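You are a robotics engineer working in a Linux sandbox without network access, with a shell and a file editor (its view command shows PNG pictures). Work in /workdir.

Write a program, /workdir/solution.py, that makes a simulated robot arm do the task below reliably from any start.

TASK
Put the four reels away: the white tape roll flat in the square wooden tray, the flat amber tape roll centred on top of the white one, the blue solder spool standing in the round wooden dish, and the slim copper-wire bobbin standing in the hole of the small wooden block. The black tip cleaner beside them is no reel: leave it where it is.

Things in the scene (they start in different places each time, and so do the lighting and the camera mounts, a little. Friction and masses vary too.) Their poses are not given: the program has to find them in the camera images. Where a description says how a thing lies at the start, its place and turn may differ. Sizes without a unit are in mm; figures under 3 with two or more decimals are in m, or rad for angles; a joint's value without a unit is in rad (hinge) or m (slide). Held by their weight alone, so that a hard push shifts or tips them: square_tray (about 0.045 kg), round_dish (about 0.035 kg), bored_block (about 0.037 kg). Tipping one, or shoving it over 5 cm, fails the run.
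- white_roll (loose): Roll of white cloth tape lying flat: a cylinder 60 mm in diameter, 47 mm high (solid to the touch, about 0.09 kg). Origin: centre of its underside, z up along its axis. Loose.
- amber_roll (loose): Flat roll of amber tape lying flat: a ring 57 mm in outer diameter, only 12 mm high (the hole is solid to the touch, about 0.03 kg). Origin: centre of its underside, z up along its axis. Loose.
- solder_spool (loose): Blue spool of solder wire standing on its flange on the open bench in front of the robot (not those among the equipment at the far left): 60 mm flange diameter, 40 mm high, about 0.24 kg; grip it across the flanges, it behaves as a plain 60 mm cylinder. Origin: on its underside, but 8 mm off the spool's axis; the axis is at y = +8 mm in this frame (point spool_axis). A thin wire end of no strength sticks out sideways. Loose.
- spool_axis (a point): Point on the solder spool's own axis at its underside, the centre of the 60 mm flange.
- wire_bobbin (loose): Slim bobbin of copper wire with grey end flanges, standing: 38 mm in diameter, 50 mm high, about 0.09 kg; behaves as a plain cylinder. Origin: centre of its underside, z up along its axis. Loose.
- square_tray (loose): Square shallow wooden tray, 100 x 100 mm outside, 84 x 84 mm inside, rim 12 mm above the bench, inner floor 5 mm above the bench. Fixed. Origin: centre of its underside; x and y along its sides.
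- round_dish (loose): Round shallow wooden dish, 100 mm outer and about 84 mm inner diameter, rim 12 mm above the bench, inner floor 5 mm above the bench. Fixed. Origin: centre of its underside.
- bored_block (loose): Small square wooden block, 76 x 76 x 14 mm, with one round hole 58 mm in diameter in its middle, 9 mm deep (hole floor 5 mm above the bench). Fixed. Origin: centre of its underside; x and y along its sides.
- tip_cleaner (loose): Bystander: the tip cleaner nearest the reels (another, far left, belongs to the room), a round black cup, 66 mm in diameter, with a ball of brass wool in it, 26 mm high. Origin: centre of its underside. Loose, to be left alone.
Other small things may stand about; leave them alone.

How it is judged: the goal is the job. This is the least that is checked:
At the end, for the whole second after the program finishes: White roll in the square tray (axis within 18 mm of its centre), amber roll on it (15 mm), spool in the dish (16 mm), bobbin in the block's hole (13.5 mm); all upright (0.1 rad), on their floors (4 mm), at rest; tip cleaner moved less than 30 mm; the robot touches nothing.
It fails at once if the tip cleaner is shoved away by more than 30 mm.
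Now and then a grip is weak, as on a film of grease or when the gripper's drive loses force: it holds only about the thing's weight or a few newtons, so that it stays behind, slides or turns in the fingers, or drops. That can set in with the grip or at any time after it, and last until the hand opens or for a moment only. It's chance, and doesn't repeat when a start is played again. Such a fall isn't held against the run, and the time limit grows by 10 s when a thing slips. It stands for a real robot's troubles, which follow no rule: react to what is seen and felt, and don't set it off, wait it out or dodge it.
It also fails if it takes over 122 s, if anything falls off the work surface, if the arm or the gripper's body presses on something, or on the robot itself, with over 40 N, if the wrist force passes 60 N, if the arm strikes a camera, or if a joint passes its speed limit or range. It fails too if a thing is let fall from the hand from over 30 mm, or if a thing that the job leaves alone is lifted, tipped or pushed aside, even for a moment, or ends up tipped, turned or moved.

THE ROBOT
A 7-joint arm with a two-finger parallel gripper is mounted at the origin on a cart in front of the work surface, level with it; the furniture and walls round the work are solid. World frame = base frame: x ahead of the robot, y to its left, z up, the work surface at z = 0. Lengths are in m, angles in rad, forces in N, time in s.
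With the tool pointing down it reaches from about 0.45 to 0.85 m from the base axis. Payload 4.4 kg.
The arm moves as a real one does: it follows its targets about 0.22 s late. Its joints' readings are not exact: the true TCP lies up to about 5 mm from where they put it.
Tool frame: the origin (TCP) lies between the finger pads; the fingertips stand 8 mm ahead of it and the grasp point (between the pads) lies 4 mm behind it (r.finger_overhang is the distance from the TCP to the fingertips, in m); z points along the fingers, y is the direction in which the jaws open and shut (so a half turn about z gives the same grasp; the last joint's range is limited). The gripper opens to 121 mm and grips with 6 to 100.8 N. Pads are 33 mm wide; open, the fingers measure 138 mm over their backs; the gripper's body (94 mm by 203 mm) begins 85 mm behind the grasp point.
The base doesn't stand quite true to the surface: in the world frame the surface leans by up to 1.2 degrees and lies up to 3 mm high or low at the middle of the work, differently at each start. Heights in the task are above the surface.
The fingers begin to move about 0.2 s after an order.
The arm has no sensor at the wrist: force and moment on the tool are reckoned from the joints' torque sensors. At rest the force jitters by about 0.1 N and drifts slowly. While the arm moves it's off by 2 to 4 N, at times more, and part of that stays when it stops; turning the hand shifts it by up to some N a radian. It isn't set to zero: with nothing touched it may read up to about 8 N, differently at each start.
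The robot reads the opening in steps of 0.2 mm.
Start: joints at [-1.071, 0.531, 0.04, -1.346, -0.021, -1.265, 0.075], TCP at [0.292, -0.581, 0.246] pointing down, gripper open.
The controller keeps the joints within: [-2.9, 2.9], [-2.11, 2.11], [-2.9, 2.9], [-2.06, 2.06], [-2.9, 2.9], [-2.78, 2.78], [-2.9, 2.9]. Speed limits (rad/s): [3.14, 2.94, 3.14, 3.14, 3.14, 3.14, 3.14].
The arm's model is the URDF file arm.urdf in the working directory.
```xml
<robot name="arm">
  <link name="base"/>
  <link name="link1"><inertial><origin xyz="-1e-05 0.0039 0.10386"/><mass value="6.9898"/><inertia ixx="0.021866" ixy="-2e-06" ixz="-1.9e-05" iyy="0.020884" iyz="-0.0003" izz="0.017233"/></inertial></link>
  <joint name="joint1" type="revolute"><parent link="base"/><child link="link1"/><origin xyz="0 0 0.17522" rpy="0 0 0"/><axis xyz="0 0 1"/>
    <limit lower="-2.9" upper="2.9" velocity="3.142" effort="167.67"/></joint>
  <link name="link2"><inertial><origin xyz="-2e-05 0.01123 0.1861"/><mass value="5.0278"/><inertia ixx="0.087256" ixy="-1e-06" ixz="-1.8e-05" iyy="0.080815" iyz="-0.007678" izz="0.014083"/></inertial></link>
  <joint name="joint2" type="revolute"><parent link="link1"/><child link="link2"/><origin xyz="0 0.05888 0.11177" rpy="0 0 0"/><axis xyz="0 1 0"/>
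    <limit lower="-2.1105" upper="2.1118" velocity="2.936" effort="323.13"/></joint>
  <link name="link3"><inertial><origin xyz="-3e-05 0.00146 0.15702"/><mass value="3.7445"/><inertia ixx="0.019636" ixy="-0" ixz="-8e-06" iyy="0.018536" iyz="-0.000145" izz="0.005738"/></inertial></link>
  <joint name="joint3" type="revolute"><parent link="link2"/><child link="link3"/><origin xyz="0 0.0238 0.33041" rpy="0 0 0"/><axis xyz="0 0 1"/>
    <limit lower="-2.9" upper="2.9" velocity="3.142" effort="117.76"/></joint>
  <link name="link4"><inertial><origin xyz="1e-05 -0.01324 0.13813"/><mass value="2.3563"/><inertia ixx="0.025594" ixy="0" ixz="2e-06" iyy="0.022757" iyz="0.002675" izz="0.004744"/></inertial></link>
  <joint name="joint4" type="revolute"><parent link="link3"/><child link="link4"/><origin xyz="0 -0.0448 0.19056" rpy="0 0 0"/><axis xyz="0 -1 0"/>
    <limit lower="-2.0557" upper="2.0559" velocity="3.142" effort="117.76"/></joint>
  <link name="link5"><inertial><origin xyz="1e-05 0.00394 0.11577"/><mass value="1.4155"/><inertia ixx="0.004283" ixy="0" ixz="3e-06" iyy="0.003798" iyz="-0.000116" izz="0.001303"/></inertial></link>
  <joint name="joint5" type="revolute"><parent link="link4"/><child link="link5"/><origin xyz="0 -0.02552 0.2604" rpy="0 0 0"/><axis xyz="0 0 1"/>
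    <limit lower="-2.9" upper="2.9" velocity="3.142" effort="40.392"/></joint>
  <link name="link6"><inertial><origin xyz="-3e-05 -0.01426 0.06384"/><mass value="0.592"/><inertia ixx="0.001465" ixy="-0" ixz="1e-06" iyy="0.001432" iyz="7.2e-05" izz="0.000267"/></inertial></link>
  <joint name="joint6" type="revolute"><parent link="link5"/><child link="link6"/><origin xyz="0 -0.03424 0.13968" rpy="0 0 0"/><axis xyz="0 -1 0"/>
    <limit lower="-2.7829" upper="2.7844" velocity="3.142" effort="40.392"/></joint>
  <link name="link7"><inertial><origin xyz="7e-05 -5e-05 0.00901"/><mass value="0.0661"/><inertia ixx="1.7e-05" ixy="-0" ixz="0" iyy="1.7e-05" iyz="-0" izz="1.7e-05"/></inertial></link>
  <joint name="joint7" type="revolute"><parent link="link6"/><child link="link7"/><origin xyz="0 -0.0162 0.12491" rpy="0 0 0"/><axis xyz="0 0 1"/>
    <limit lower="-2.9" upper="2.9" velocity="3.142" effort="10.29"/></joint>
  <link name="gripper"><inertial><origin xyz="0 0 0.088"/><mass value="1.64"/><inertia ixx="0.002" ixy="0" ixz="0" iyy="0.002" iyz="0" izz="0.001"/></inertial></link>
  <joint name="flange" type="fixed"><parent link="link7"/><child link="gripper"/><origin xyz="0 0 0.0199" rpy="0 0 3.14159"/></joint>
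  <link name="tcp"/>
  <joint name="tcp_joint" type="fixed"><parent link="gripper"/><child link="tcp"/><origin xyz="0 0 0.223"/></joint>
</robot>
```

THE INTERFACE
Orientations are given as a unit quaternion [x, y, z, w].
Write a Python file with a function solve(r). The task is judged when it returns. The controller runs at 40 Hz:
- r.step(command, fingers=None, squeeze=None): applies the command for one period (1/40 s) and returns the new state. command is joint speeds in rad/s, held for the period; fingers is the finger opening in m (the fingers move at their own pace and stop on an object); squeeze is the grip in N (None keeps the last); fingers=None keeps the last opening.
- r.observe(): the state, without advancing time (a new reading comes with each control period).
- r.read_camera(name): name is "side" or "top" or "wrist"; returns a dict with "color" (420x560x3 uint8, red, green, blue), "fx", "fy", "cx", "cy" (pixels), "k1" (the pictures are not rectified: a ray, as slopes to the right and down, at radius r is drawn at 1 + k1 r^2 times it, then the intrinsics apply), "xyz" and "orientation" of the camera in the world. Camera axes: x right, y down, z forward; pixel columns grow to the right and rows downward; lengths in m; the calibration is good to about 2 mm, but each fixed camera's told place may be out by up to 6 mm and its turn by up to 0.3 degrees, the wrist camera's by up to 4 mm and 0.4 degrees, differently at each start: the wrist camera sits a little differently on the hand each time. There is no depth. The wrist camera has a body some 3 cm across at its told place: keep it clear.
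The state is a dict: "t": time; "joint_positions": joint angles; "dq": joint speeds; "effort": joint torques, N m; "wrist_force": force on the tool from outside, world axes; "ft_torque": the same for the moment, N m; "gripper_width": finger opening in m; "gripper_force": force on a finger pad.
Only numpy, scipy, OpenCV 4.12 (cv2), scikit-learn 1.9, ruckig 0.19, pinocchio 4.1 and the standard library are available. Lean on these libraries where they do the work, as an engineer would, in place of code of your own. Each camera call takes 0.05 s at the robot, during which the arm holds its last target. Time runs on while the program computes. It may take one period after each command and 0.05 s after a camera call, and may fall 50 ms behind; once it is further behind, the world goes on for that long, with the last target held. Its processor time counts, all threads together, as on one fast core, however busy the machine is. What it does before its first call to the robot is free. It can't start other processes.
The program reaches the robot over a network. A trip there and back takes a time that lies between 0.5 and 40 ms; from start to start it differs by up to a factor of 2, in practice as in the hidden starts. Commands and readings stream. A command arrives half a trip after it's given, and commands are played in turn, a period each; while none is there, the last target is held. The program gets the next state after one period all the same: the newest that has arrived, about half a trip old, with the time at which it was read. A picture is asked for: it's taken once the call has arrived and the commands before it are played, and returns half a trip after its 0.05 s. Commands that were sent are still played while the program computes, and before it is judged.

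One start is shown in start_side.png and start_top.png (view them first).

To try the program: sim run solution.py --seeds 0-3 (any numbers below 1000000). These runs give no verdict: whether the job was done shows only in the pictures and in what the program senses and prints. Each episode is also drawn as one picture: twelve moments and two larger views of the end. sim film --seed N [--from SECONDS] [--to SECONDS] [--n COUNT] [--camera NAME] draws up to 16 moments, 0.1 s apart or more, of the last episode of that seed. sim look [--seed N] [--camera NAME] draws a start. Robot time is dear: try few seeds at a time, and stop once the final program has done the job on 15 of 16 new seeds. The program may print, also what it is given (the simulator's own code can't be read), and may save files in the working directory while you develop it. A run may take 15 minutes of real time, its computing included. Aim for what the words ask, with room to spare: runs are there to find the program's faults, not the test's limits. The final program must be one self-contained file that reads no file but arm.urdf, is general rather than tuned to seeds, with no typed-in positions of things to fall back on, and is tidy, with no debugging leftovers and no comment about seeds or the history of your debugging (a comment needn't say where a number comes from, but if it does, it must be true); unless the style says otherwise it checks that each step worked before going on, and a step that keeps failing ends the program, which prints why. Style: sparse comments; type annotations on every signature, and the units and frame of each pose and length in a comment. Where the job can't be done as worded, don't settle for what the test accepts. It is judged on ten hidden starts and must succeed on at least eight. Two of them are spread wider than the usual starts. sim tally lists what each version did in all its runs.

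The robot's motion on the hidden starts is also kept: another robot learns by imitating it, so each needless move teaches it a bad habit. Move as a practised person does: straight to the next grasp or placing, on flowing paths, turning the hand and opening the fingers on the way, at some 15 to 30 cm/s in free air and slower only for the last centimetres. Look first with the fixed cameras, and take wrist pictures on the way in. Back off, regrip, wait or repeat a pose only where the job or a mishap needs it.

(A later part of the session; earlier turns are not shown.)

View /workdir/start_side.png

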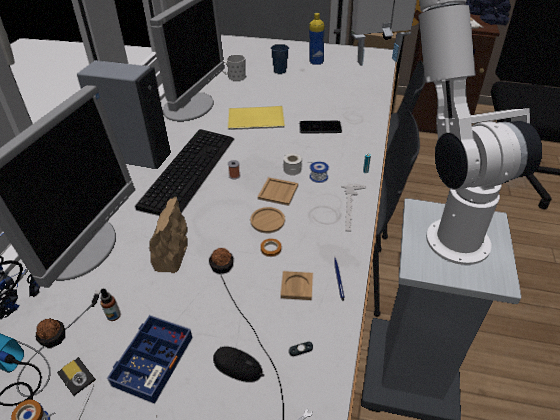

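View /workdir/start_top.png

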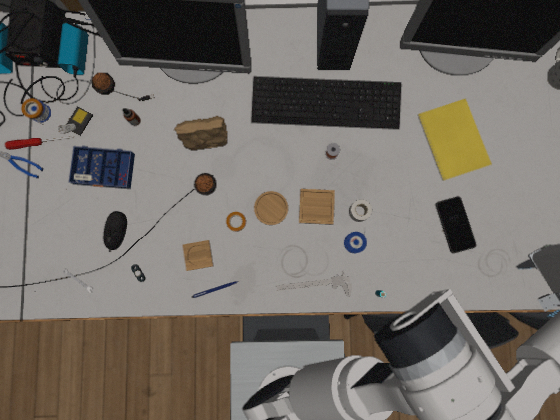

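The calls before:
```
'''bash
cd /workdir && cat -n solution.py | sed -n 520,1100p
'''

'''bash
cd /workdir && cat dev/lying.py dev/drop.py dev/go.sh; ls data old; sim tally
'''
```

```text
   520	def rise(height: float, least: float = 0.0) -> Array:
   521	    """A stroke straight up by height (m)."""
   522	    return stroke(height * UP, least=least)
   523	
   524	
   525	class Arm:
   526	    """Streams the sum of overlapping strokes to the robot.
   527	
   528	    A hand pose is the TCP's x, y, z (m, world), then in rad its yaw about the vertical, joint 3,
   529	    and its lean from pointing down, which raises the tool's x axis.
   530	    """
   531	
   532	    def __init__(self, robot: Any) -> None:
   533	        self.model = pin.buildModelFromUrdf("arm.urdf")
   534	        self.data, self.frame = self.model.createData(), self.model.getFrameId("tcp")
   535	        self.robot, self.state = robot, robot.observe()
   536	        self.joints = np.array(self.state["joint_positions"])
   537	        tool = self.tool()
   538	        self.pose = np.r_[tool[:3, 3], np.arctan2(tool[1, 0], tool[0, 0]), self.joints[2], 0.0]
   539	        self.steps = np.zeros((0, 6))
   540	        self.fingers = self.state["gripper_width"]
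   541	
   542	    def tool(self) -> Array:
   543	        """The measured tool pose (4x4, world)."""
   544	        pin.framesForwardKinematics(self.model, self.data, np.array(self.state["joint_positions"]))
   545	        return self.data.oMf[self.frame].homogeneous
   546	
   547	    def solve(self, pose: Array, joints: Array, rounds: int) -> Array:
   548	        """Joint angles (rad) for a hand pose, by Newton steps from the given ones."""
   549	        joints, turn = joints.copy(), pin.rpy.rpyToMatrix(np.pi, -pose[5], pose[3])
   550	        for _ in range(rounds):
   551	            jacobian = pin.computeFrameJacobian(self.model, self.data, joints, self.frame, pin.LOCAL_WORLD_ALIGNED)
   552	            now = pin.updateFramePlacement(self.model, self.data, self.frame)
   553	            error = np.r_[pose[:3] - now.translation, pin.log3(turn @ now.rotation.T), pose[4] - joints[2]]
   554	            step = np.linalg.solve(np.vstack([jacobian, np.eye(7)[2]]), error)
   555	            joints += step / max(1.0, abs(step).max() / 0.3)
   556	        return joints
   557	
   558	    def margin(self, joints: Array) -> float:
   559	        """The least angle (rad) between a joint and its limit."""
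   560	        return min(*(self.model.upperPositionLimit - joints), *(joints - self.model.lowerPositionLimit))
   561	
   562	    def can_follow(self, *poses: Array) -> bool:
   563	        """Whether the joints stay well in range and calm on straight lines between hand poses."""
   564	        joints = self.solve(poses[0], self.joints, 30)
   565	        for pose in np.concatenate([np.linspace(a, b, 16) for a, b in pairwise(poses)]):
   566	            before, joints = joints, self.solve(pose, joints, 4)
   567	            if self.margin(joints) < 0.03 or abs(joints - before).max() > 0.25:
   568	                return False
   569	        return True
   570	
   571	    def goal(self) -> Array:
   572	        """The hand pose at which the queued strokes end."""
   573	        return self.pose + self.steps.sum(0)
   574	
   575	    def push(self, steps: Array, delay: int = 0) -> None:
   576	        """Add a stroke that begins delay ticks from now."""
   577	        self.steps = np.pad(self.steps, ((0, max(0, delay + len(steps) - len(self.steps))), (0, 0)))
   578	        self.steps[delay:delay + len(steps)] += steps
   579	
   580	    def stop(self) -> None:
   581	        self.steps = self.steps[:0]
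   582	
   583	    def brake(self) -> None:
   584	        """Replace what is queued by a short run-out."""
   585	        self.steps = np.linspace(1, 0, 8)[:, None] * self.steps[:1].sum(0)
   586	
   587	    def tick(self, stride: int = 1) -> None:
   588	        """Play stride queued steps in one control period."""
   589	        self.pose, self.steps = self.pose + self.steps[:stride].sum(0), self.steps[stride:]
   590	        joints = self.solve(self.pose, self.joints, 2)
   591	        if self.margin(joints) < 0.005:
   592	            raise GiveUp("the path leaves the arm's reach")
   593	        speeds = (joints - self.joints) / TICK
   594	        speeds /= max(1.0, abs(speeds).max() / 2.5)
   595	        self.joints += speeds * TICK
   596	        self.state = self.robot.step(speeds, self.fingers, SQUEEZE)
   597	        if self.state["t"] > DEADLINE:
   598	            raise GiveUp("time is up")
   599	
   600	
   601	class WristCamera:
   602	    """Takes wrist pictures, with the mount corrected by where the finger pads appear."""
   603	
   604	    def __init__(self, arm: Arm) -> None:
   605	        self.arm = arm
   606	        view = View(arm.robot.read_camera("wrist"))
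   607	        told = np.linalg.inv(arm.tool()) @ view.pose
   608	        view.clear[HAND_ROW + 10:] = 0
   609	
   610	        def pixels_of(error: Array, points: Array) -> Array:
   611	            return view.project(points, told @ make_pose(error[:3], error[3:]))
   612	
   613	        sigma = np.repeat([0.003, 0.004], 3)
   614	        fit = fit_outline(view, (-1.0, 0.0, 1.0), pad_outline(arm.state["gripper_width"]), pixels_of, sigma, 0.009)
   615	        if fit is None or fit.support < 0.7:
   616	            raise GiveUp("the wrist camera does not show the finger pads")
   617	        self.error = make_pose(fit.values[:3], fit.values[3:])
   618	        self.mount = told @ self.error  # 4x4, tool frame
   619	
   620	    def hide(self, view: View, points: Array) -> None:
   621	        """Mask what lies behind the hull of points (m, tool frame)."""
   622	        cv2.fillConvexPoly(view.clear, cv2.convexHull(np.int32(view.project(points, self.mount).round())), 0)
   623	
   624	    def take(self) -> tuple[View, Array]:
   625	        """A picture with the hand masked, and the tool's pose (4x4, world) at that moment."""
   626	        before = self.arm.state["gripper_width"]
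   627	        view = View(self.arm.robot.read_camera("wrist"))
   628	        view.pose = view.pose @ self.error
   629	        narrow, wide = sorted((before, self.arm.robot.observe()["gripper_width"]))
   630	        finger = np.array(list(product((-0.018, 0.018), (narrow / 2 - 0.001, wide / 2 + 0.011), (0.009, -0.08))))
   631	        self.hide(view, finger)
   632	        self.hide(view, finger * [1, -1, 1])
   633	        view.clear[HAND_ROW:] = 0
   634	        return view, view.pose @ np.linalg.inv(self.mount)
   635	
   636	
   637	class Job:
   638	    """Picks and places the reels, checking each step and mending what goes wrong."""
   639	
   640	    def __init__(self, robot: Any) -> None:
   641	        self.arm, self.overhang = Arm(robot), robot.finger_overhang
   642	        self.camera = WristCamera(self.arm)
   643	        self.scene = Scene(View(robot.read_camera("top")), View(robot.read_camera("side")))
   644	        self.todo = set(HOME)
   645	        self.unchecked: Thing | None = None  # let go at its home, but not yet seen there
   646	        self.held: Thing | None = None
   647	        self.hang = np.zeros(3)  # centre of the held reel's underside, in m in the tool frame
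   648	        self.tilt = 0.0  # rad, the held reel's turn about the tool's y axis
   649	        self.heading = 0.0  # rad, world direction of the latest crossing
   650	        self.lift_off: Array | None = None  # hand pose of the grip, until the hand has risen from it
   651	
   652	    def run(self, ticks: int) -> None:
   653	        """Play queued motion, watching the grip."""
   654	        for _ in range(ticks):
   655	            self.arm.tick()
   656	            if not self.held:
   657	                continue
   658	            if self.arm.state["gripper_width"] < 2 * self.held.radius - 0.006:
   659	                raise Mishap(self.held, "slipped out of the fingers")
   660	            if self.lift_off is not None and self.arm.pose[2] > self.lift_off[2] + 0.01:
   661	                self.lift_off = None
   662	            if self.lift_off is not None and self.arm.state["gripper_force"] < 0.6 * SQUEEZE:
   663	                raise WeakGrip(self.held, "the grip is weak")
   664	
   665	    def look(self, target: Thing | None = None) -> bool:
   666	        """Take a wrist picture in passing and learn from it. True if it showed the target."""
   667	        # The arm's target stands still for a picture, so it runs ahead before and catches up after.
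   668	        self.arm.tick(2)
   669	        view, tool = self.camera.take()
   670	        if self.held:
   671	            self.check_held(view)
   672	        if self.unchecked:
   673	            self.check_placed(view)
   674	        wanted = {thing for reel in self.todo for thing in (reel, HOME[reel])} - {self.held, target}
   675	        seen = bool(target) and self.scene.sight(view, target, tool[:3, 3])
   676	        near = sorted(wanted, key=lambda thing: np.linalg.norm(self.scene.at(thing) - tool[:3, 3]))
   677	        for thing in near[:3]:
   678	            self.scene.sight(view, thing, tool[:3, 3])
   679	        self.arm.tick(2)
   680	        return seen
   681	
   682	    def check_held(self, view: View) -> None:
   683	        """Measure how the reel sits in the fingers, then mask it."""
   684	        reel = self.held
   685	        upright = make_pose(np.zeros(3), [np.pi, 0, 0])
   686	
   687	        def seat(offset: Array) -> Array:
   688	            return make_pose(self.hang + offset[:3], [0, self.tilt + offset[3], 0]) @ upright
   689	
   690	        def pixels_of(offset: Array, points: Array) -> Array:
   691	            return view.project(transform(seat(offset), points), self.camera.mount)
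   692	
   693	        best, support = None, 0.6
   694	        for turn in (0.001, 0.2):  # a turn is only believed if it fits much better
   695	            fit = fit_outline(view, reel.mix, outline_of(reel), pixels_of, np.array([0.01, 0.001, 0.01, turn]), 0.006)
   696	            if fit and fit.support > support:
   697	                best, support = fit, fit.support + 0.15
   698	        if best:
   699	            self.hang, self.tilt = self.hang + best.values[:3], self.tilt + best.values[3]
   700	        top = outline_of(reel).points * [1.1, 1.1, 1]
   701	        self.camera.hide(view, transform(seat(np.zeros(4)), np.r_[top, top * [1, 1, 0]]))
   702	
   703	    def check_placed(self, view: View) -> None:
   704	        """Make sure that the reel last let go stands centred at its home."""
   705	        reel, self.unchecked = self.unchecked, None
   706	        if not self.stands_home(view, reel):
   707	            raise Mishap(reel, "not seen standing at its home")
   708	
   709	    def stands_home(self, view: View, reel: Thing) -> bool:
   710	        home = HOME[reel]
   711	        seat = self.scene.at(home) + [0, 0, home.seat]  # m, world
   712	        fit = fit_thing(view, reel, seat, 0.0, 0.008)
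   713	        if fit is None or fit.support < 0.65 or max(np.hypot(*fit.values[:2]), abs(fit.values[2])) > CENTRED:
   714	            return False
   715	        self.scene.put(reel, seat[:2] + fit.values[:2], 0.001, home)
   716	        return True
   717	
   718	    def boxes(self, width: float) -> Array:
   719	        """The hand at an opening (m) and the held reel, as in hand_boxes."""
   720	        boxes = hand_boxes(width, self.overhang)
   721	        if self.held:
   722	            boxes = np.vstack([boxes, np.r_[self.hang[:2], self.held.radius, self.held.radius, self.hang[2]]])
   723	        return boxes
   724	
   725	    def swivel(self) -> float:
   726	        """Joint 3 (rad): the elbow swings out as far as the thing nearest the base needs, and stays."""
   727	        nearest = min(np.linalg.norm(self.scene.at(thing)[:2]) for thing in THINGS)
   728	        return min(self.arm.goal()[4], np.interp(nearest, *INNER_REACH))
   729	
   730	    def choose_hand(self, place: Array, reel: Thing) -> tuple[Array, float]:
   731	        """The hand pose with the TCP at place (m, world) and the opening (m) that suit a reel there."""
   732	        start, points = self.arm.goal(), self.scene.obstacles(reel)
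   733	        points = points[np.linalg.norm(points[:, :2] - place[:2], axis=1) < 0.16]
   734	        swivel = self.swivel()
   735	        last_joint = self.arm.solve(np.r_[place, start[3], swivel, 0], self.arm.joints, 16)[6]
   736	        self.heading = np.arctan2(*(place - start[:3])[1::-1])
   737	        options = []
   738	        for turn, play in product(np.linspace(-np.pi / 2, np.pi / 2, 25), (0.012, 0.007)):
   739	            if abs(last_joint - turn) < 2.4:
   740	                boxes = hand_boxes(2 * (reel.radius + play), self.overhang)
   741	                in_way = points[:, 2] > place[2] - boxes[:, 4:] - 0.004
   742	                gap = np.min(gaps(points, place, start[3] + turn, boxes), axis=1, where=in_way, initial=1.0)
   743	                crowding = np.sum(((np.array([0.02, 0.02, 0.035, 0.035]) - gap).clip(0) / 0.008) ** 2)
   744	                backwards = max(0.0, -np.cos(start[3] + turn - self.heading))  # the hand hides its back
   745	                cost = crowding + 0.25 * turn**2 + 0.2 * (last_joint - turn) ** 2 + 0.5 * backwards - 400 * play
   746	                options.append((cost, turn, play))
   747	        _, turn, play = min(options)
   748	        return np.r_[place, start[3] + turn, swivel, 0], 2 * (reel.radius + play)
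   749	
   750	    def set_off(self, end: Array, width: float) -> tuple[int, int]:
   751	        """Queue the lift and the crossing towards a hand pose, for an opening (m) on the way.
   752	
   753	        Returns the ticks after which the crossing begins and the descent may begin.
   754	        """
   755	        start = self.arm.goal()
   756	        change = (end - start) * (1 - UP)
   757	        share = np.linspace(0.1, 0.9, 9)
   758	        inner = min(np.interp(end[4], *INNER_REACH[::-1]), np.linalg.norm(start[:2]), np.linalg.norm(end[:2]))
   759	        short = inner - np.linalg.norm(start[:2] + share[:, None] * change[:2], axis=1)
   760	        middle = start[:2] + change[:2] / 2
   761	        bulge = 1.1 * (short / (4 * share * (1 - share))).max().clip(0)  # m, keeps the path within reach
   762	        across = stroke(change, bulge * middle / np.linalg.norm(middle))
   763	        path = start + np.cumsum(across, axis=0)
   764	
   765	        points = self.scene.obstacles(self.held)
   766	        jaws = (0, 0, 0.0165, max(width, self.arm.fingers) / 2 + 0.009, self.overhang)
   767	        boxes = np.vstack([self.boxes(width), jaws])
   768	        floor = np.array([lowest_tcp(points, pose, pose[3], boxes, 0.015) for pose in path[::2]])
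   769	        floor = np.repeat(ndimage.maximum_filter1d(floor, 3), 2)[:len(path)]
   770	        floor = np.maximum(floor, max(end[2], start[2] + 0.015 if self.held else 0.0)) + HEADROOM
   771	        cruise = floor.max() + HEADROOM
   772	        sweep = np.array([1, 1, 0, 0.05, 0, 0])  # m at the fingertips per m or rad of hand pose
< truncated lines 254-292 >
...         if self.held:
   812	                raise GiveUp(f"the wrist camera does not show the {target.name}")
   813	            raise Mishap(target, "not where it was")
   814	        if steer((1, 1, 0), 0.3) > 0.008:
   815	            self.run(6)
   816	        descent = rise(aim()[2] - self.arm.goal()[2])
   817	        self.arm.push(descent)
   818	        self.run(len(descent) // 2 - 4)
   819	        if not (self.look(target) or seen or self.held):
   820	            raise Mishap(target, "not seen between the fingers")
   821	        steer((1, 1, 1), 0.25)
   822	
   823	    def feel_down(self, ticks: int) -> None:
   824	        """Play queued motion, but stop and ease off if the hand comes down on something."""
   825	        forces = [self.arm.state["wrist_force"][2]]
   826	        for _ in range(ticks):
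   827	            self.run(1)
   828	            forces.append(self.arm.state["wrist_force"][2])
   829	            threshold = 5.0 if np.abs(self.arm.state["dq"]).max() < 0.03 else 10.0  # N; motion disturbs the reading
   830	            if forces[-1] - np.median(forces[-14:]) > threshold:
   831	                self.arm.stop()
   832	                self.arm.pose[2] = self.arm.tool()[2, 3]
   833	                return
   834	
   835	    def pick(self, reel: Thing) -> None:
   836	        def aim() -> Array:
   837	            """The TCP's place (m, world) for the grip."""
   838	            return self.scene.at(reel) + [0, 0, height]
   839	
   840	        # TCP above the underside (m): low on the reel, but with the fingertips over any rim beside it.
   841	        height = self.overhang + (0.003 if reel is AMBER else 0.017)
   842	        end, width = self.choose_hand(aim(), reel)
   843	        rims = lowest_tcp(self.scene.obstacles(reel, clutter=False), end, end[3], self.boxes(width), 0.002)
   844	        height = np.clip(rims + 0.002 - self.scene.at(reel)[2], height, self.overhang + reel.height - 0.004)
   845	        self.travel(reel, aim, end, width)
   846	        self.grip(reel)
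   847	
   848	    def grip(self, reel: Thing) -> None:
   849	        """Finish the way down and close the fingers on the reel."""
   850	        self.feel_down(len(self.arm.steps))
   851	        self.arm.fingers = 2 * reel.radius - 0.015
   852	        self.feel_down(12)
   853	        for _ in range(20):
   854	            if self.arm.state["gripper_force"] > 0.2 * SQUEEZE:
   855	                break
   856	            self.run(1)
   857	        self.run(2)
   858	        if abs(self.arm.state["gripper_width"] - 2 * reel.radius) > 0.005:
   859	            raise Mishap(reel, "the fingers did not close on it")
   860	        self.held, self.tilt, self.lift_off = reel, 0.0, self.arm.pose.copy()
   861	        self.hang = transform(np.linalg.inv(self.arm.tool()), self.scene.at(reel)) * [1, 0, 1]
   862	
   863	    def regrip(self, reel: Thing) -> None:
   864	        """Call off the lift, let go and take hold again."""
   865	        self.held, self.arm.fingers = None, 2 * reel.radius + 0.012
   866	        self.arm.stop()
   867	        self.arm.push(stroke(self.lift_off - self.arm.pose, least=0.4))
   868	        self.grip(reel)
   869	
   870	    def place(self, reel: Thing) -> None:
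   871	        home = HOME[reel]
   872	
   873	        def aim() -> Array:
   874	            """The TCP's place (m, world) with the reel just short of its seat."""
   875	            hang = pin.rpy.rpyToMatrix(np.pi, 0, yaw) @ self.hang
   876	            short = 0.0012 + self.scene.spread(home)[2] + reel.radius * abs(np.sin(self.tilt))
   877	            return self.scene.at(home) + [0, 0, home.seat + short] - hang
   878	
   879	        yaw = self.arm.goal()[3]
   880	        end, width = self.choose_hand(aim(), reel)
   881	        yaw = end[3]
   882	        self.travel(home, aim, end, width)
   883	        self.set_down(reel, width)
   884	        self.scene.put(reel, transform(self.arm.tool(), self.hang)[:2], 0.002, home)
   885	        self.todo.remove(reel)
   886	        self.unchecked = reel
   887	
   888	    def set_down(self, reel: Thing, width: float) -> None:
   889	        """Finish the way down, feel for the floor and open the fingers to width (m)."""
   890	        creep = np.tile(-CREEP * TICK * UP, (int(0.008 / CREEP / TICK), 1))
   891	        self.arm.push(creep, len(self.arm.steps) - 3)
   892	        self.feel_down(len(self.arm.steps) + 6)
   893	        self.held, self.arm.fingers = None, width
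   894	        for _ in range(40):
   895	            self.run(1)
   896	            if self.arm.state["gripper_width"] > 2 * reel.radius + 0.002:
   897	                return
   898	        raise GiveUp("the fingers do not open")
   899	
   900	    def withdraw(self) -> None:
   901	        """Lift clear of the last reel and check it."""
   902	        self.arm.push(rise(0.08))
   903	        self.run(len(self.arm.steps) - 4)
   904	        self.look()
   905	        self.run(len(self.arm.steps) + 8)
   906	
   907	    def recover(self, reel: Thing) -> None:
   908	        """Find a reel that is not where it should be, and check what it may have struck."""
   909	        if self.held:
   910	            fell_at = 0.6 * self.arm.tool()[:2, 3] + 0.4 * self.arm.pose[:2]  # m, world
   911	            self.scene.put(reel, fell_at, 0.03)
   912	        self.held, self.arm.fingers = None, 2 * reel.radius + 0.024
   913	        self.arm.brake()
   914	        if self.arm.pose[5] > 0.01:
   915	            self.arm.push(rise(0.05))
   916	            self.arm.push(stroke(-self.arm.goal()[5] * TIP))
   917	            self.run(len(self.arm.steps))
   918	        start = self.scene.at(reel)
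   919	        near = [thing for thing in THINGS if np.linalg.norm(self.scene.at(thing) - start) < 0.11]
   920	        for thing in near:
   921	            self.scene.doubt(thing, np.array([0.004, 0.004, 0]))
   922	        view = self.find(reel)
   923	        for other in HOME:
   924	            covered = other is WHITE and AMBER not in self.todo
   925	            if other in near and other not in self.todo | {reel} and not covered and not self.stands_home(view, other):
   926	                view = self.find(other)
   927	
   928	    def find(self, reel: Thing) -> View:
   929	        """Look for a reel from over its last place, and book it as put away or not."""
   930	        if self.unchecked is reel:
   931	            self.unchecked = None
   932	        for height in (0.065, 0.18):  # m, world
   933	            self.hover(self.scene.at(reel)[:2], height)
   934	            view, tool = self.camera.take()
   935	            self.scene.sight(view, HOME[reel], tool[:3, 3])
   936	            if self.stands_home(view, reel):
   937	                self.todo.discard(reel)
   938	                return view
   939	            if self.find_upright(view, reel, None) or reel is AMBER and self.find_upright(view, reel, WHITE):
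   940	                self.todo.add(reel)
   941	                return view
   942	            level = self.scene.bench_height(self.scene.at(reel)[:2])
   943	            if reel is BOBBIN and (lying := spot_lying_bobbin(view, level)):
   944	                self.todo.add(reel)
   945	                self.pick_lying_bobbin(*lying)
   946	                self.stand_bobbin_up()
   947	                raise Mishap(reel, "had toppled and was set on end")
   948	        raise GiveUp(f"the {reel.name} is not seen standing anywhere near; it may lie on its side or have rolled off")
   949	
   950	    def hover(self, place: Array, height: float) -> None:
   951	        """Come to rest over place (x, y in m, world), the TCP at least at height (m, world)."""
   952	        start = self.arm.goal()
   953	        radius = np.linalg.norm(place)
   954	        place = place * np.clip(radius, np.interp(start[4], *INNER_REACH[::-1]), 0.78) / radius
   955	        self.set_off(np.r_[place, height, start[3:5], 0], self.arm.fingers)
   956	        self.run(len(self.arm.steps) + 6)
   957	
   958	    def find_upright(self, view: View, reel: Thing, on: Thing | None) -> bool:
   959	        """Search a whole wrist picture for a reel that stands on a thing, or at about bench level."""
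   960	        level = self.scene.at(on)[2] + on.seat if on else self.scene.bench_height(self.scene.at(reel)[:2])
   961	        for place, _ in peaks(likeness(reel, Plan(view, level + reel.height)), 4):
   962	            fit = fit_thing(view, reel, np.r_[place, level], 0.0, 0.008)
   963	            if fit and fit.support > 0.7 and abs(fit.values[2]) < 0.02:
   964	                self.scene.put(reel, place + fit.values[:2], 0.003, on)
   965	                self.scene.doubt(reel, np.array([0, 0, 0.003]))
   966	                return True
   967	        return False
   968	
   969	    def pick_lying_bobbin(self, place: Array, yaw: float) -> None:
   970	        """Grip the bobbin lying over place (m, world) along yaw (rad), its top towards the tool's x."""
   971	        self.scene.put(BOBBIN, place[:2], 0.002)
   972	        level = self.scene.at(BOBBIN)[2]
   973	        level += np.clip(place[2] - level - 0.003, 0, 0.01)
   974	        yaw += np.pi * (np.cos(yaw - self.heading) < 0)  # it most likely fell forwards
   975	        place = place[:2] + 0.006 * np.array([np.cos(yaw), np.sin(yaw)])
   976	        bearing, points = np.arctan2(place[1], place[0]), self.scene.obstacles(BOBBIN)
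   977	        for turn, play in product((0, np.pi), (0.014, 0.006)):
   978	            hand_yaw, width = bearing + np.angle(np.exp(1j * (yaw + turn - bearing))), 2 * (BOBBIN.radius + play)
   979	            height = max(level + 0.015, lowest_tcp(points, place, hand_yaw, self.boxes(width), 0.002) + 0.002)
   980	            end = np.r_[place, height, hand_yaw, self.swivel(), 0]
   981	            if height < level + 0.025 and self.arm.can_follow(end + 0.05 * UP, end):
   982	                self.arm.fingers = width
   983	                self.set_off(end, width)
   984	                self.run(len(self.arm.steps) - 6)
   985	                self.arm.push(rise(height - self.arm.goal()[2]))
   986	                self.grip(BOBBIN)
   987	                self.lift_off, self.hang[2] = None, height - level
   988	                return
   989	        raise GiveUp("there is no room to grip the toppled wire bobbin")
   990	
   991	    def room_to_lean(self) -> Array:
   992	        """The nearest hand pose, at bench level, where the leaning hand clears everything."""
   993	        here, points = self.arm.goal(), self.scene.obstacles(BOBBIN)
   994	        options = []
   995	        for radius, bearing, turn in product(np.arange(0.43, 0.68, 0.03), np.arange(-0.9, 0.9, 0.06),
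   996	                                             (-2.2, -1.9, -1.6, -1.3, 1.0, 1.3, 1.6, 1.9)):
   997	            place = radius * np.array([np.cos(bearing), np.sin(bearing)])
   998	            swivel = min(here[4], np.interp(radius, *INNER_REACH))
   999	            options.append(np.r_[place, self.scene.bench_height(place), bearing + turn, swivel, 0])
  1000	        for pose in sorted(options, key=lambda pose: np.linalg.norm((pose - here)[:4] * [1, 1, 0, 0.05])):
  1001	            local = (points - pose[:3]) @ pin.rpy.rpyToMatrix(0, 0, pose[3])
  1002	            behind, aside, height = -local[:, 0], abs(local[:, 1]), local[:, 2]
  1003	            room = np.where((behind < 0.06) & (aside < 0.06), 0, 0.018 + 0.3 * (behind - 0.12).clip(0, 0.2))
  1004	            blocked = (behind > -0.05) & (behind < 0.46) & (aside < 0.125) & (height > room)
  1005	            wrist_x = pose[0] - 0.34 * np.cos(pose[3])  # m, world; the wrist has to stay over the surveyed bench
  1006	            if not blocked.any() and 0.3 < wrist_x < 0.75:
  1007	                lean = LEAN * TIP
  1008	                if self.arm.can_follow(pose + 0.06 * UP, pose + 0.08 * UP + lean, pose + 0.02 * UP + lean):
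  1009	                    return pose
  1010	        raise GiveUp("there is no room to stand the toppled wire bobbin up")
  1011	
  1012	    def stand_bobbin_up(self) -> None:
  1013	        """Lean the hand until the bobbin stands on its rim, and let it settle on its end."""
  1014	        spot_pose, lean = self.room_to_lean(), LEAN * TIP
  1015	        self.set_off(spot_pose + 0.06 * UP, self.arm.fingers)
  1016	        self.run(len(self.arm.steps) - 4)
  1017	        self.arm.push(stroke(spot_pose + 0.08 * UP + lean - self.arm.goal()))
  1018	        self.run(len(self.arm.steps) - 8)
  1019	        below = (BOBBIN.height / 2 - self.hang[0]) * np.sin(LEAN) + self.hang[2] * np.cos(LEAN)  # m, rim under TCP
  1020	        self.arm.push(rise(spot_pose[2] + below + 0.004 - self.arm.goal()[2]))
  1021	        self.set_down(BOBBIN, 2 * BOBBIN.radius + 0.024)
  1022	        self.scene.put(BOBBIN, spot_pose[:2], 0.01)
  1023	        self.arm.push(rise(0.06))
  1024	        self.arm.push(stroke(-lean))
  1025	        self.run(len(self.arm.steps))
  1026	
  1027	    def next_reel(self) -> Thing:
  1028	        """The first reel of the shortest round. The amber roll comes last, so nothing passes over it."""
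  1029	
  1030	        def length(order: tuple[Thing, ...]) -> float:
  1031	            stops = [self.scene.at(thing) for reel in order for thing in (reel, HOME[reel])]
  1032	            path = np.array([self.arm.goal()[:3], *stops, self.scene.at(AMBER)])[:, :2]
  1033	            return float(np.linalg.norm(np.diff(path, axis=0), axis=1).sum())
  1034	
  1035	        others = [reel for reel in HOME if reel in self.todo and reel is not AMBER]
  1036	        return min(permutations(others), key=length)[0] if others else AMBER
  1037	
  1038	    def work(self) -> None:
  1039	        mishaps: list[Mishap] = []
  1040	        pending = None
  1041	        while self.todo or self.unchecked or pending:
  1042	            try:
  1043	                if pending:
  1044	                    mend = self.regrip if isinstance(pending, WeakGrip) else self.recover
  1045	                    mend(pending.reel)
  1046	                    pending = None
  1047	                elif self.held:
  1048	                    self.place(self.held)
  1049	                elif self.todo:
  1050	                    self.pick(self.next_reel())
  1051	                else:
  1052	                    self.withdraw()
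  1053	            except Mishap as mishap:
  1054	                print(f"{self.arm.state['t']:.1f} s, {mishap}")
  1055	                mishaps.append(mishap)
  1056	                if sum(earlier.reel is mishap.reel for earlier in mishaps) > MAX_MISHAPS:
  1057	                    raise GiveUp(f"the {mishap.reel.name} keeps failing") from mishap
  1058	                pending = mishap
  1059	
  1060	
  1061	def solve(r: Any) -> None:
  1062	    try:
  1063	        Job(r).work()
  1064	        print("All four reels are put away.")
  1065	    except GiveUp as reason:
  1066	        print(f"Stopped: {reason}.")
```

```text
import sys;sys.argv=['',0]
exec(open('dev/dry.py').read().replace("A=","A=").split("for f in sorted")[0]);sys.path.insert(0,'dev');import cv2,time
np.set_printoptions(precision=3,suppress=True)
o=[]
for f,ids in(('data/run_20282',(31,32,29)),('data/run_54621',(18,19,16)),('old/run_34089',(21,22,19))):
    log,pics=pickle.load(open(f+'.pkl','rb'))
    for i in ids:
        v=S.View(pics[i]);v.clear[290:]=0;t=time.time();L=S.spot_lying_bobbin(v,0.);print(f,i,L,round(time.time()-t,2));im=pics[i]['color'][:320].copy()
        if L:
            d=.025*np.array([np.cos(L[1]),np.sin(L[1]),0]);cv2.line(im,*np.int32(v.project(L[0]+[0,0,.019]+np.array([d,-d]))).tolist(),(0,255,0),1)
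        o.append(im)
cv2.imwrite('m.png',np.vstack([np.hstack(o[i:i+3]) for i in(0,3,6)])[...,::-1])
rng=np.random.default_rng(0)
for f in sorted(glob.glob('data/look*')):
    r=R(pickle.load(open(f,'rb')));j=r.job=S.Job(r);r.reel=S.BOBBIN;j.scene.cov*=.01;msg=''
    j.pick(S.BOBBIN);p=j.scene.at(S.BOBBIN);j.held=None;j.arm.fingers=.062;j.hover(p[:2],.065);t0=r.s['t'];n=len(r.Q);j.heading=rng.uniform(-3,3);t=time.time()
    try:j.pick_lying_bobbin(p,rng.uniform(0,3.14));j.stand_bobbin_up()
    except S.GiveUp as e:msg=e
    Q=np.array(r.Q[n-2:]);print(f[5:12],round(r.s['t']-t0,1),round(time.time()-t,1),abs(Q).max(0).round(2),(abs(np.diff(Q,axis=0)).max()*40).round(2),j.arm.pose[[0,1,3]],msg)

# dev only: let go of each reel once in mid-carry to exercise the recovery
D={'done':{'white roll','solder spool','amber roll'},'n':0,'open':0}
def HOOK(s,f):
    j=J[0]
    if j.held and j.held.name not in D['done']:
        D['n']+=1
        if D['n']==34:
            D['done'].add(j.held.name);D['open']=5;D['w']=2*j.held.radius+.0015;D['n']=0;P('DROP',j.held.name,j.arm.pose[:3])
    elif not j.held: D['n']=0
    if D['open']:
        D['open']-=1;return D['w']
    return f
cd /workdir; cat solution.py dev/wrap.py $2 > dev/logged.py; sim run dev/logged.py --seeds $1
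data:
cap_0_85921.pkl
cap_1_19735.pkl
cap_2_43898.pkl
cap_3_15887.pkl
explore.pkl
look_10.pkl
look_11.pkl
look_12.pkl
look_13.pkl
look_14.pkl
look_15.pkl
look_16.pkl
look_17.pkl
look_18.pkl
look_19.pkl
look_20.pkl
look_21.pkl
look_22.pkl
look_23.pkl
look_24.pkl
look_25.pkl
look_26.pkl
look_27.pkl
look_28.pkl
look_29.pkl
look_30.pkl
look_31.pkl
look_32.pkl
look_33.pkl
run_20282.pkl
run_20282.txt
run_54621.pkl
run_54621.txt
side_10.png
side_11.png
side_12.png
side_13.png
side_14.png
side_15.png
side_16.png
side_17.png
side_18.png
side_19.png
side_20.png
side_21.png
side_22.png
side_23.png
side_24.png
side_25.png
side_26.png
side_27.png
side_28.png
side_29.png
side_30.png
side_31.png
side_32.png
side_33.png
top_10.png
top_11.png
top_12.png
top_13.png
top_14.png
top_15.png
top_16.png
top_17.png
top_18.png
top_19.png
top_20.png
top_21.png
top_22.png
top_23.png
top_24.png
top_25.png
top_26.png
top_27.png
top_28.png
top_29.png
top_30.png
top_31.png
top_32.png
top_33.png

old:
run_20282.pkl
run_20282.txt
run_23024.pkl
run_23024.txt
run_34089.pkl
run_34089.txt
run_37660.pkl
run_37660.txt
run_43850.pkl
run_43850.txt
run_44555.pkl
run_44555.txt
run_46630.pkl
run_46630.txt
run_52152.pkl
run_52152.txt
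run_54621.pkl
run_54621.txt
run_55992.pkl
run_55992.txt
run_59200.pkl
run_59200.txt
run_71536.pkl
run_71536.txt
run_72381.pkl
run_72381.txt
run_76324.pkl
run_76324.txt
run_79241.pkl
run_79241.txt
run_88280.pkl
run_88280.txt
run_88899.pkl
run_88899.txt
run_93686.pkl
run_93686.txt
version 1, dev/cap.py: 4 runs, on seeds 0-3; peak wrist force 0 N, highest fall 0 mm, largest shift of a thing to be left alone 0 mm
version 2, dev/explore.py: 1 runs, on seeds 0; peak wrist force 17 N, highest fall 0 mm, largest shift of a thing to be left alone 0 mm
version 3, dev/logged.py: 2 runs, on seeds 0-1; peak wrist force 30 N, highest fall 0 mm, largest shift of a thing to be left alone 0 mm
version 4, dev/logged.py: 6 runs, on seeds 0-5; peak wrist force 18 N, highest fall 0 mm, largest shift of a thing to be left alone 0 mm
version 5, dev/logged.py: 4 runs, on seeds 10-13; peak wrist force 17 N, highest fall 52 mm, largest shift of a thing to be left alone 0 mm
version 6, dev/logged.py: 6 runs, on seeds 100-105; peak wrist force 19 N, highest fall 0 mm, largest shift of a thing to be left alone 0 mm
version 7, dev/logged.py: 2 runs, on seeds 106-107; peak wrist force 15 N, highest fall 57 mm, largest shift of a thing to be left alone 0 mm
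version 8, dev/logged.py: 2 runs, on seeds 106-107; peak wrist force 16 N, highest fall 49 mm, largest shift of a thing to be left alone 0 mm
The program as it stands hasn't run.
```

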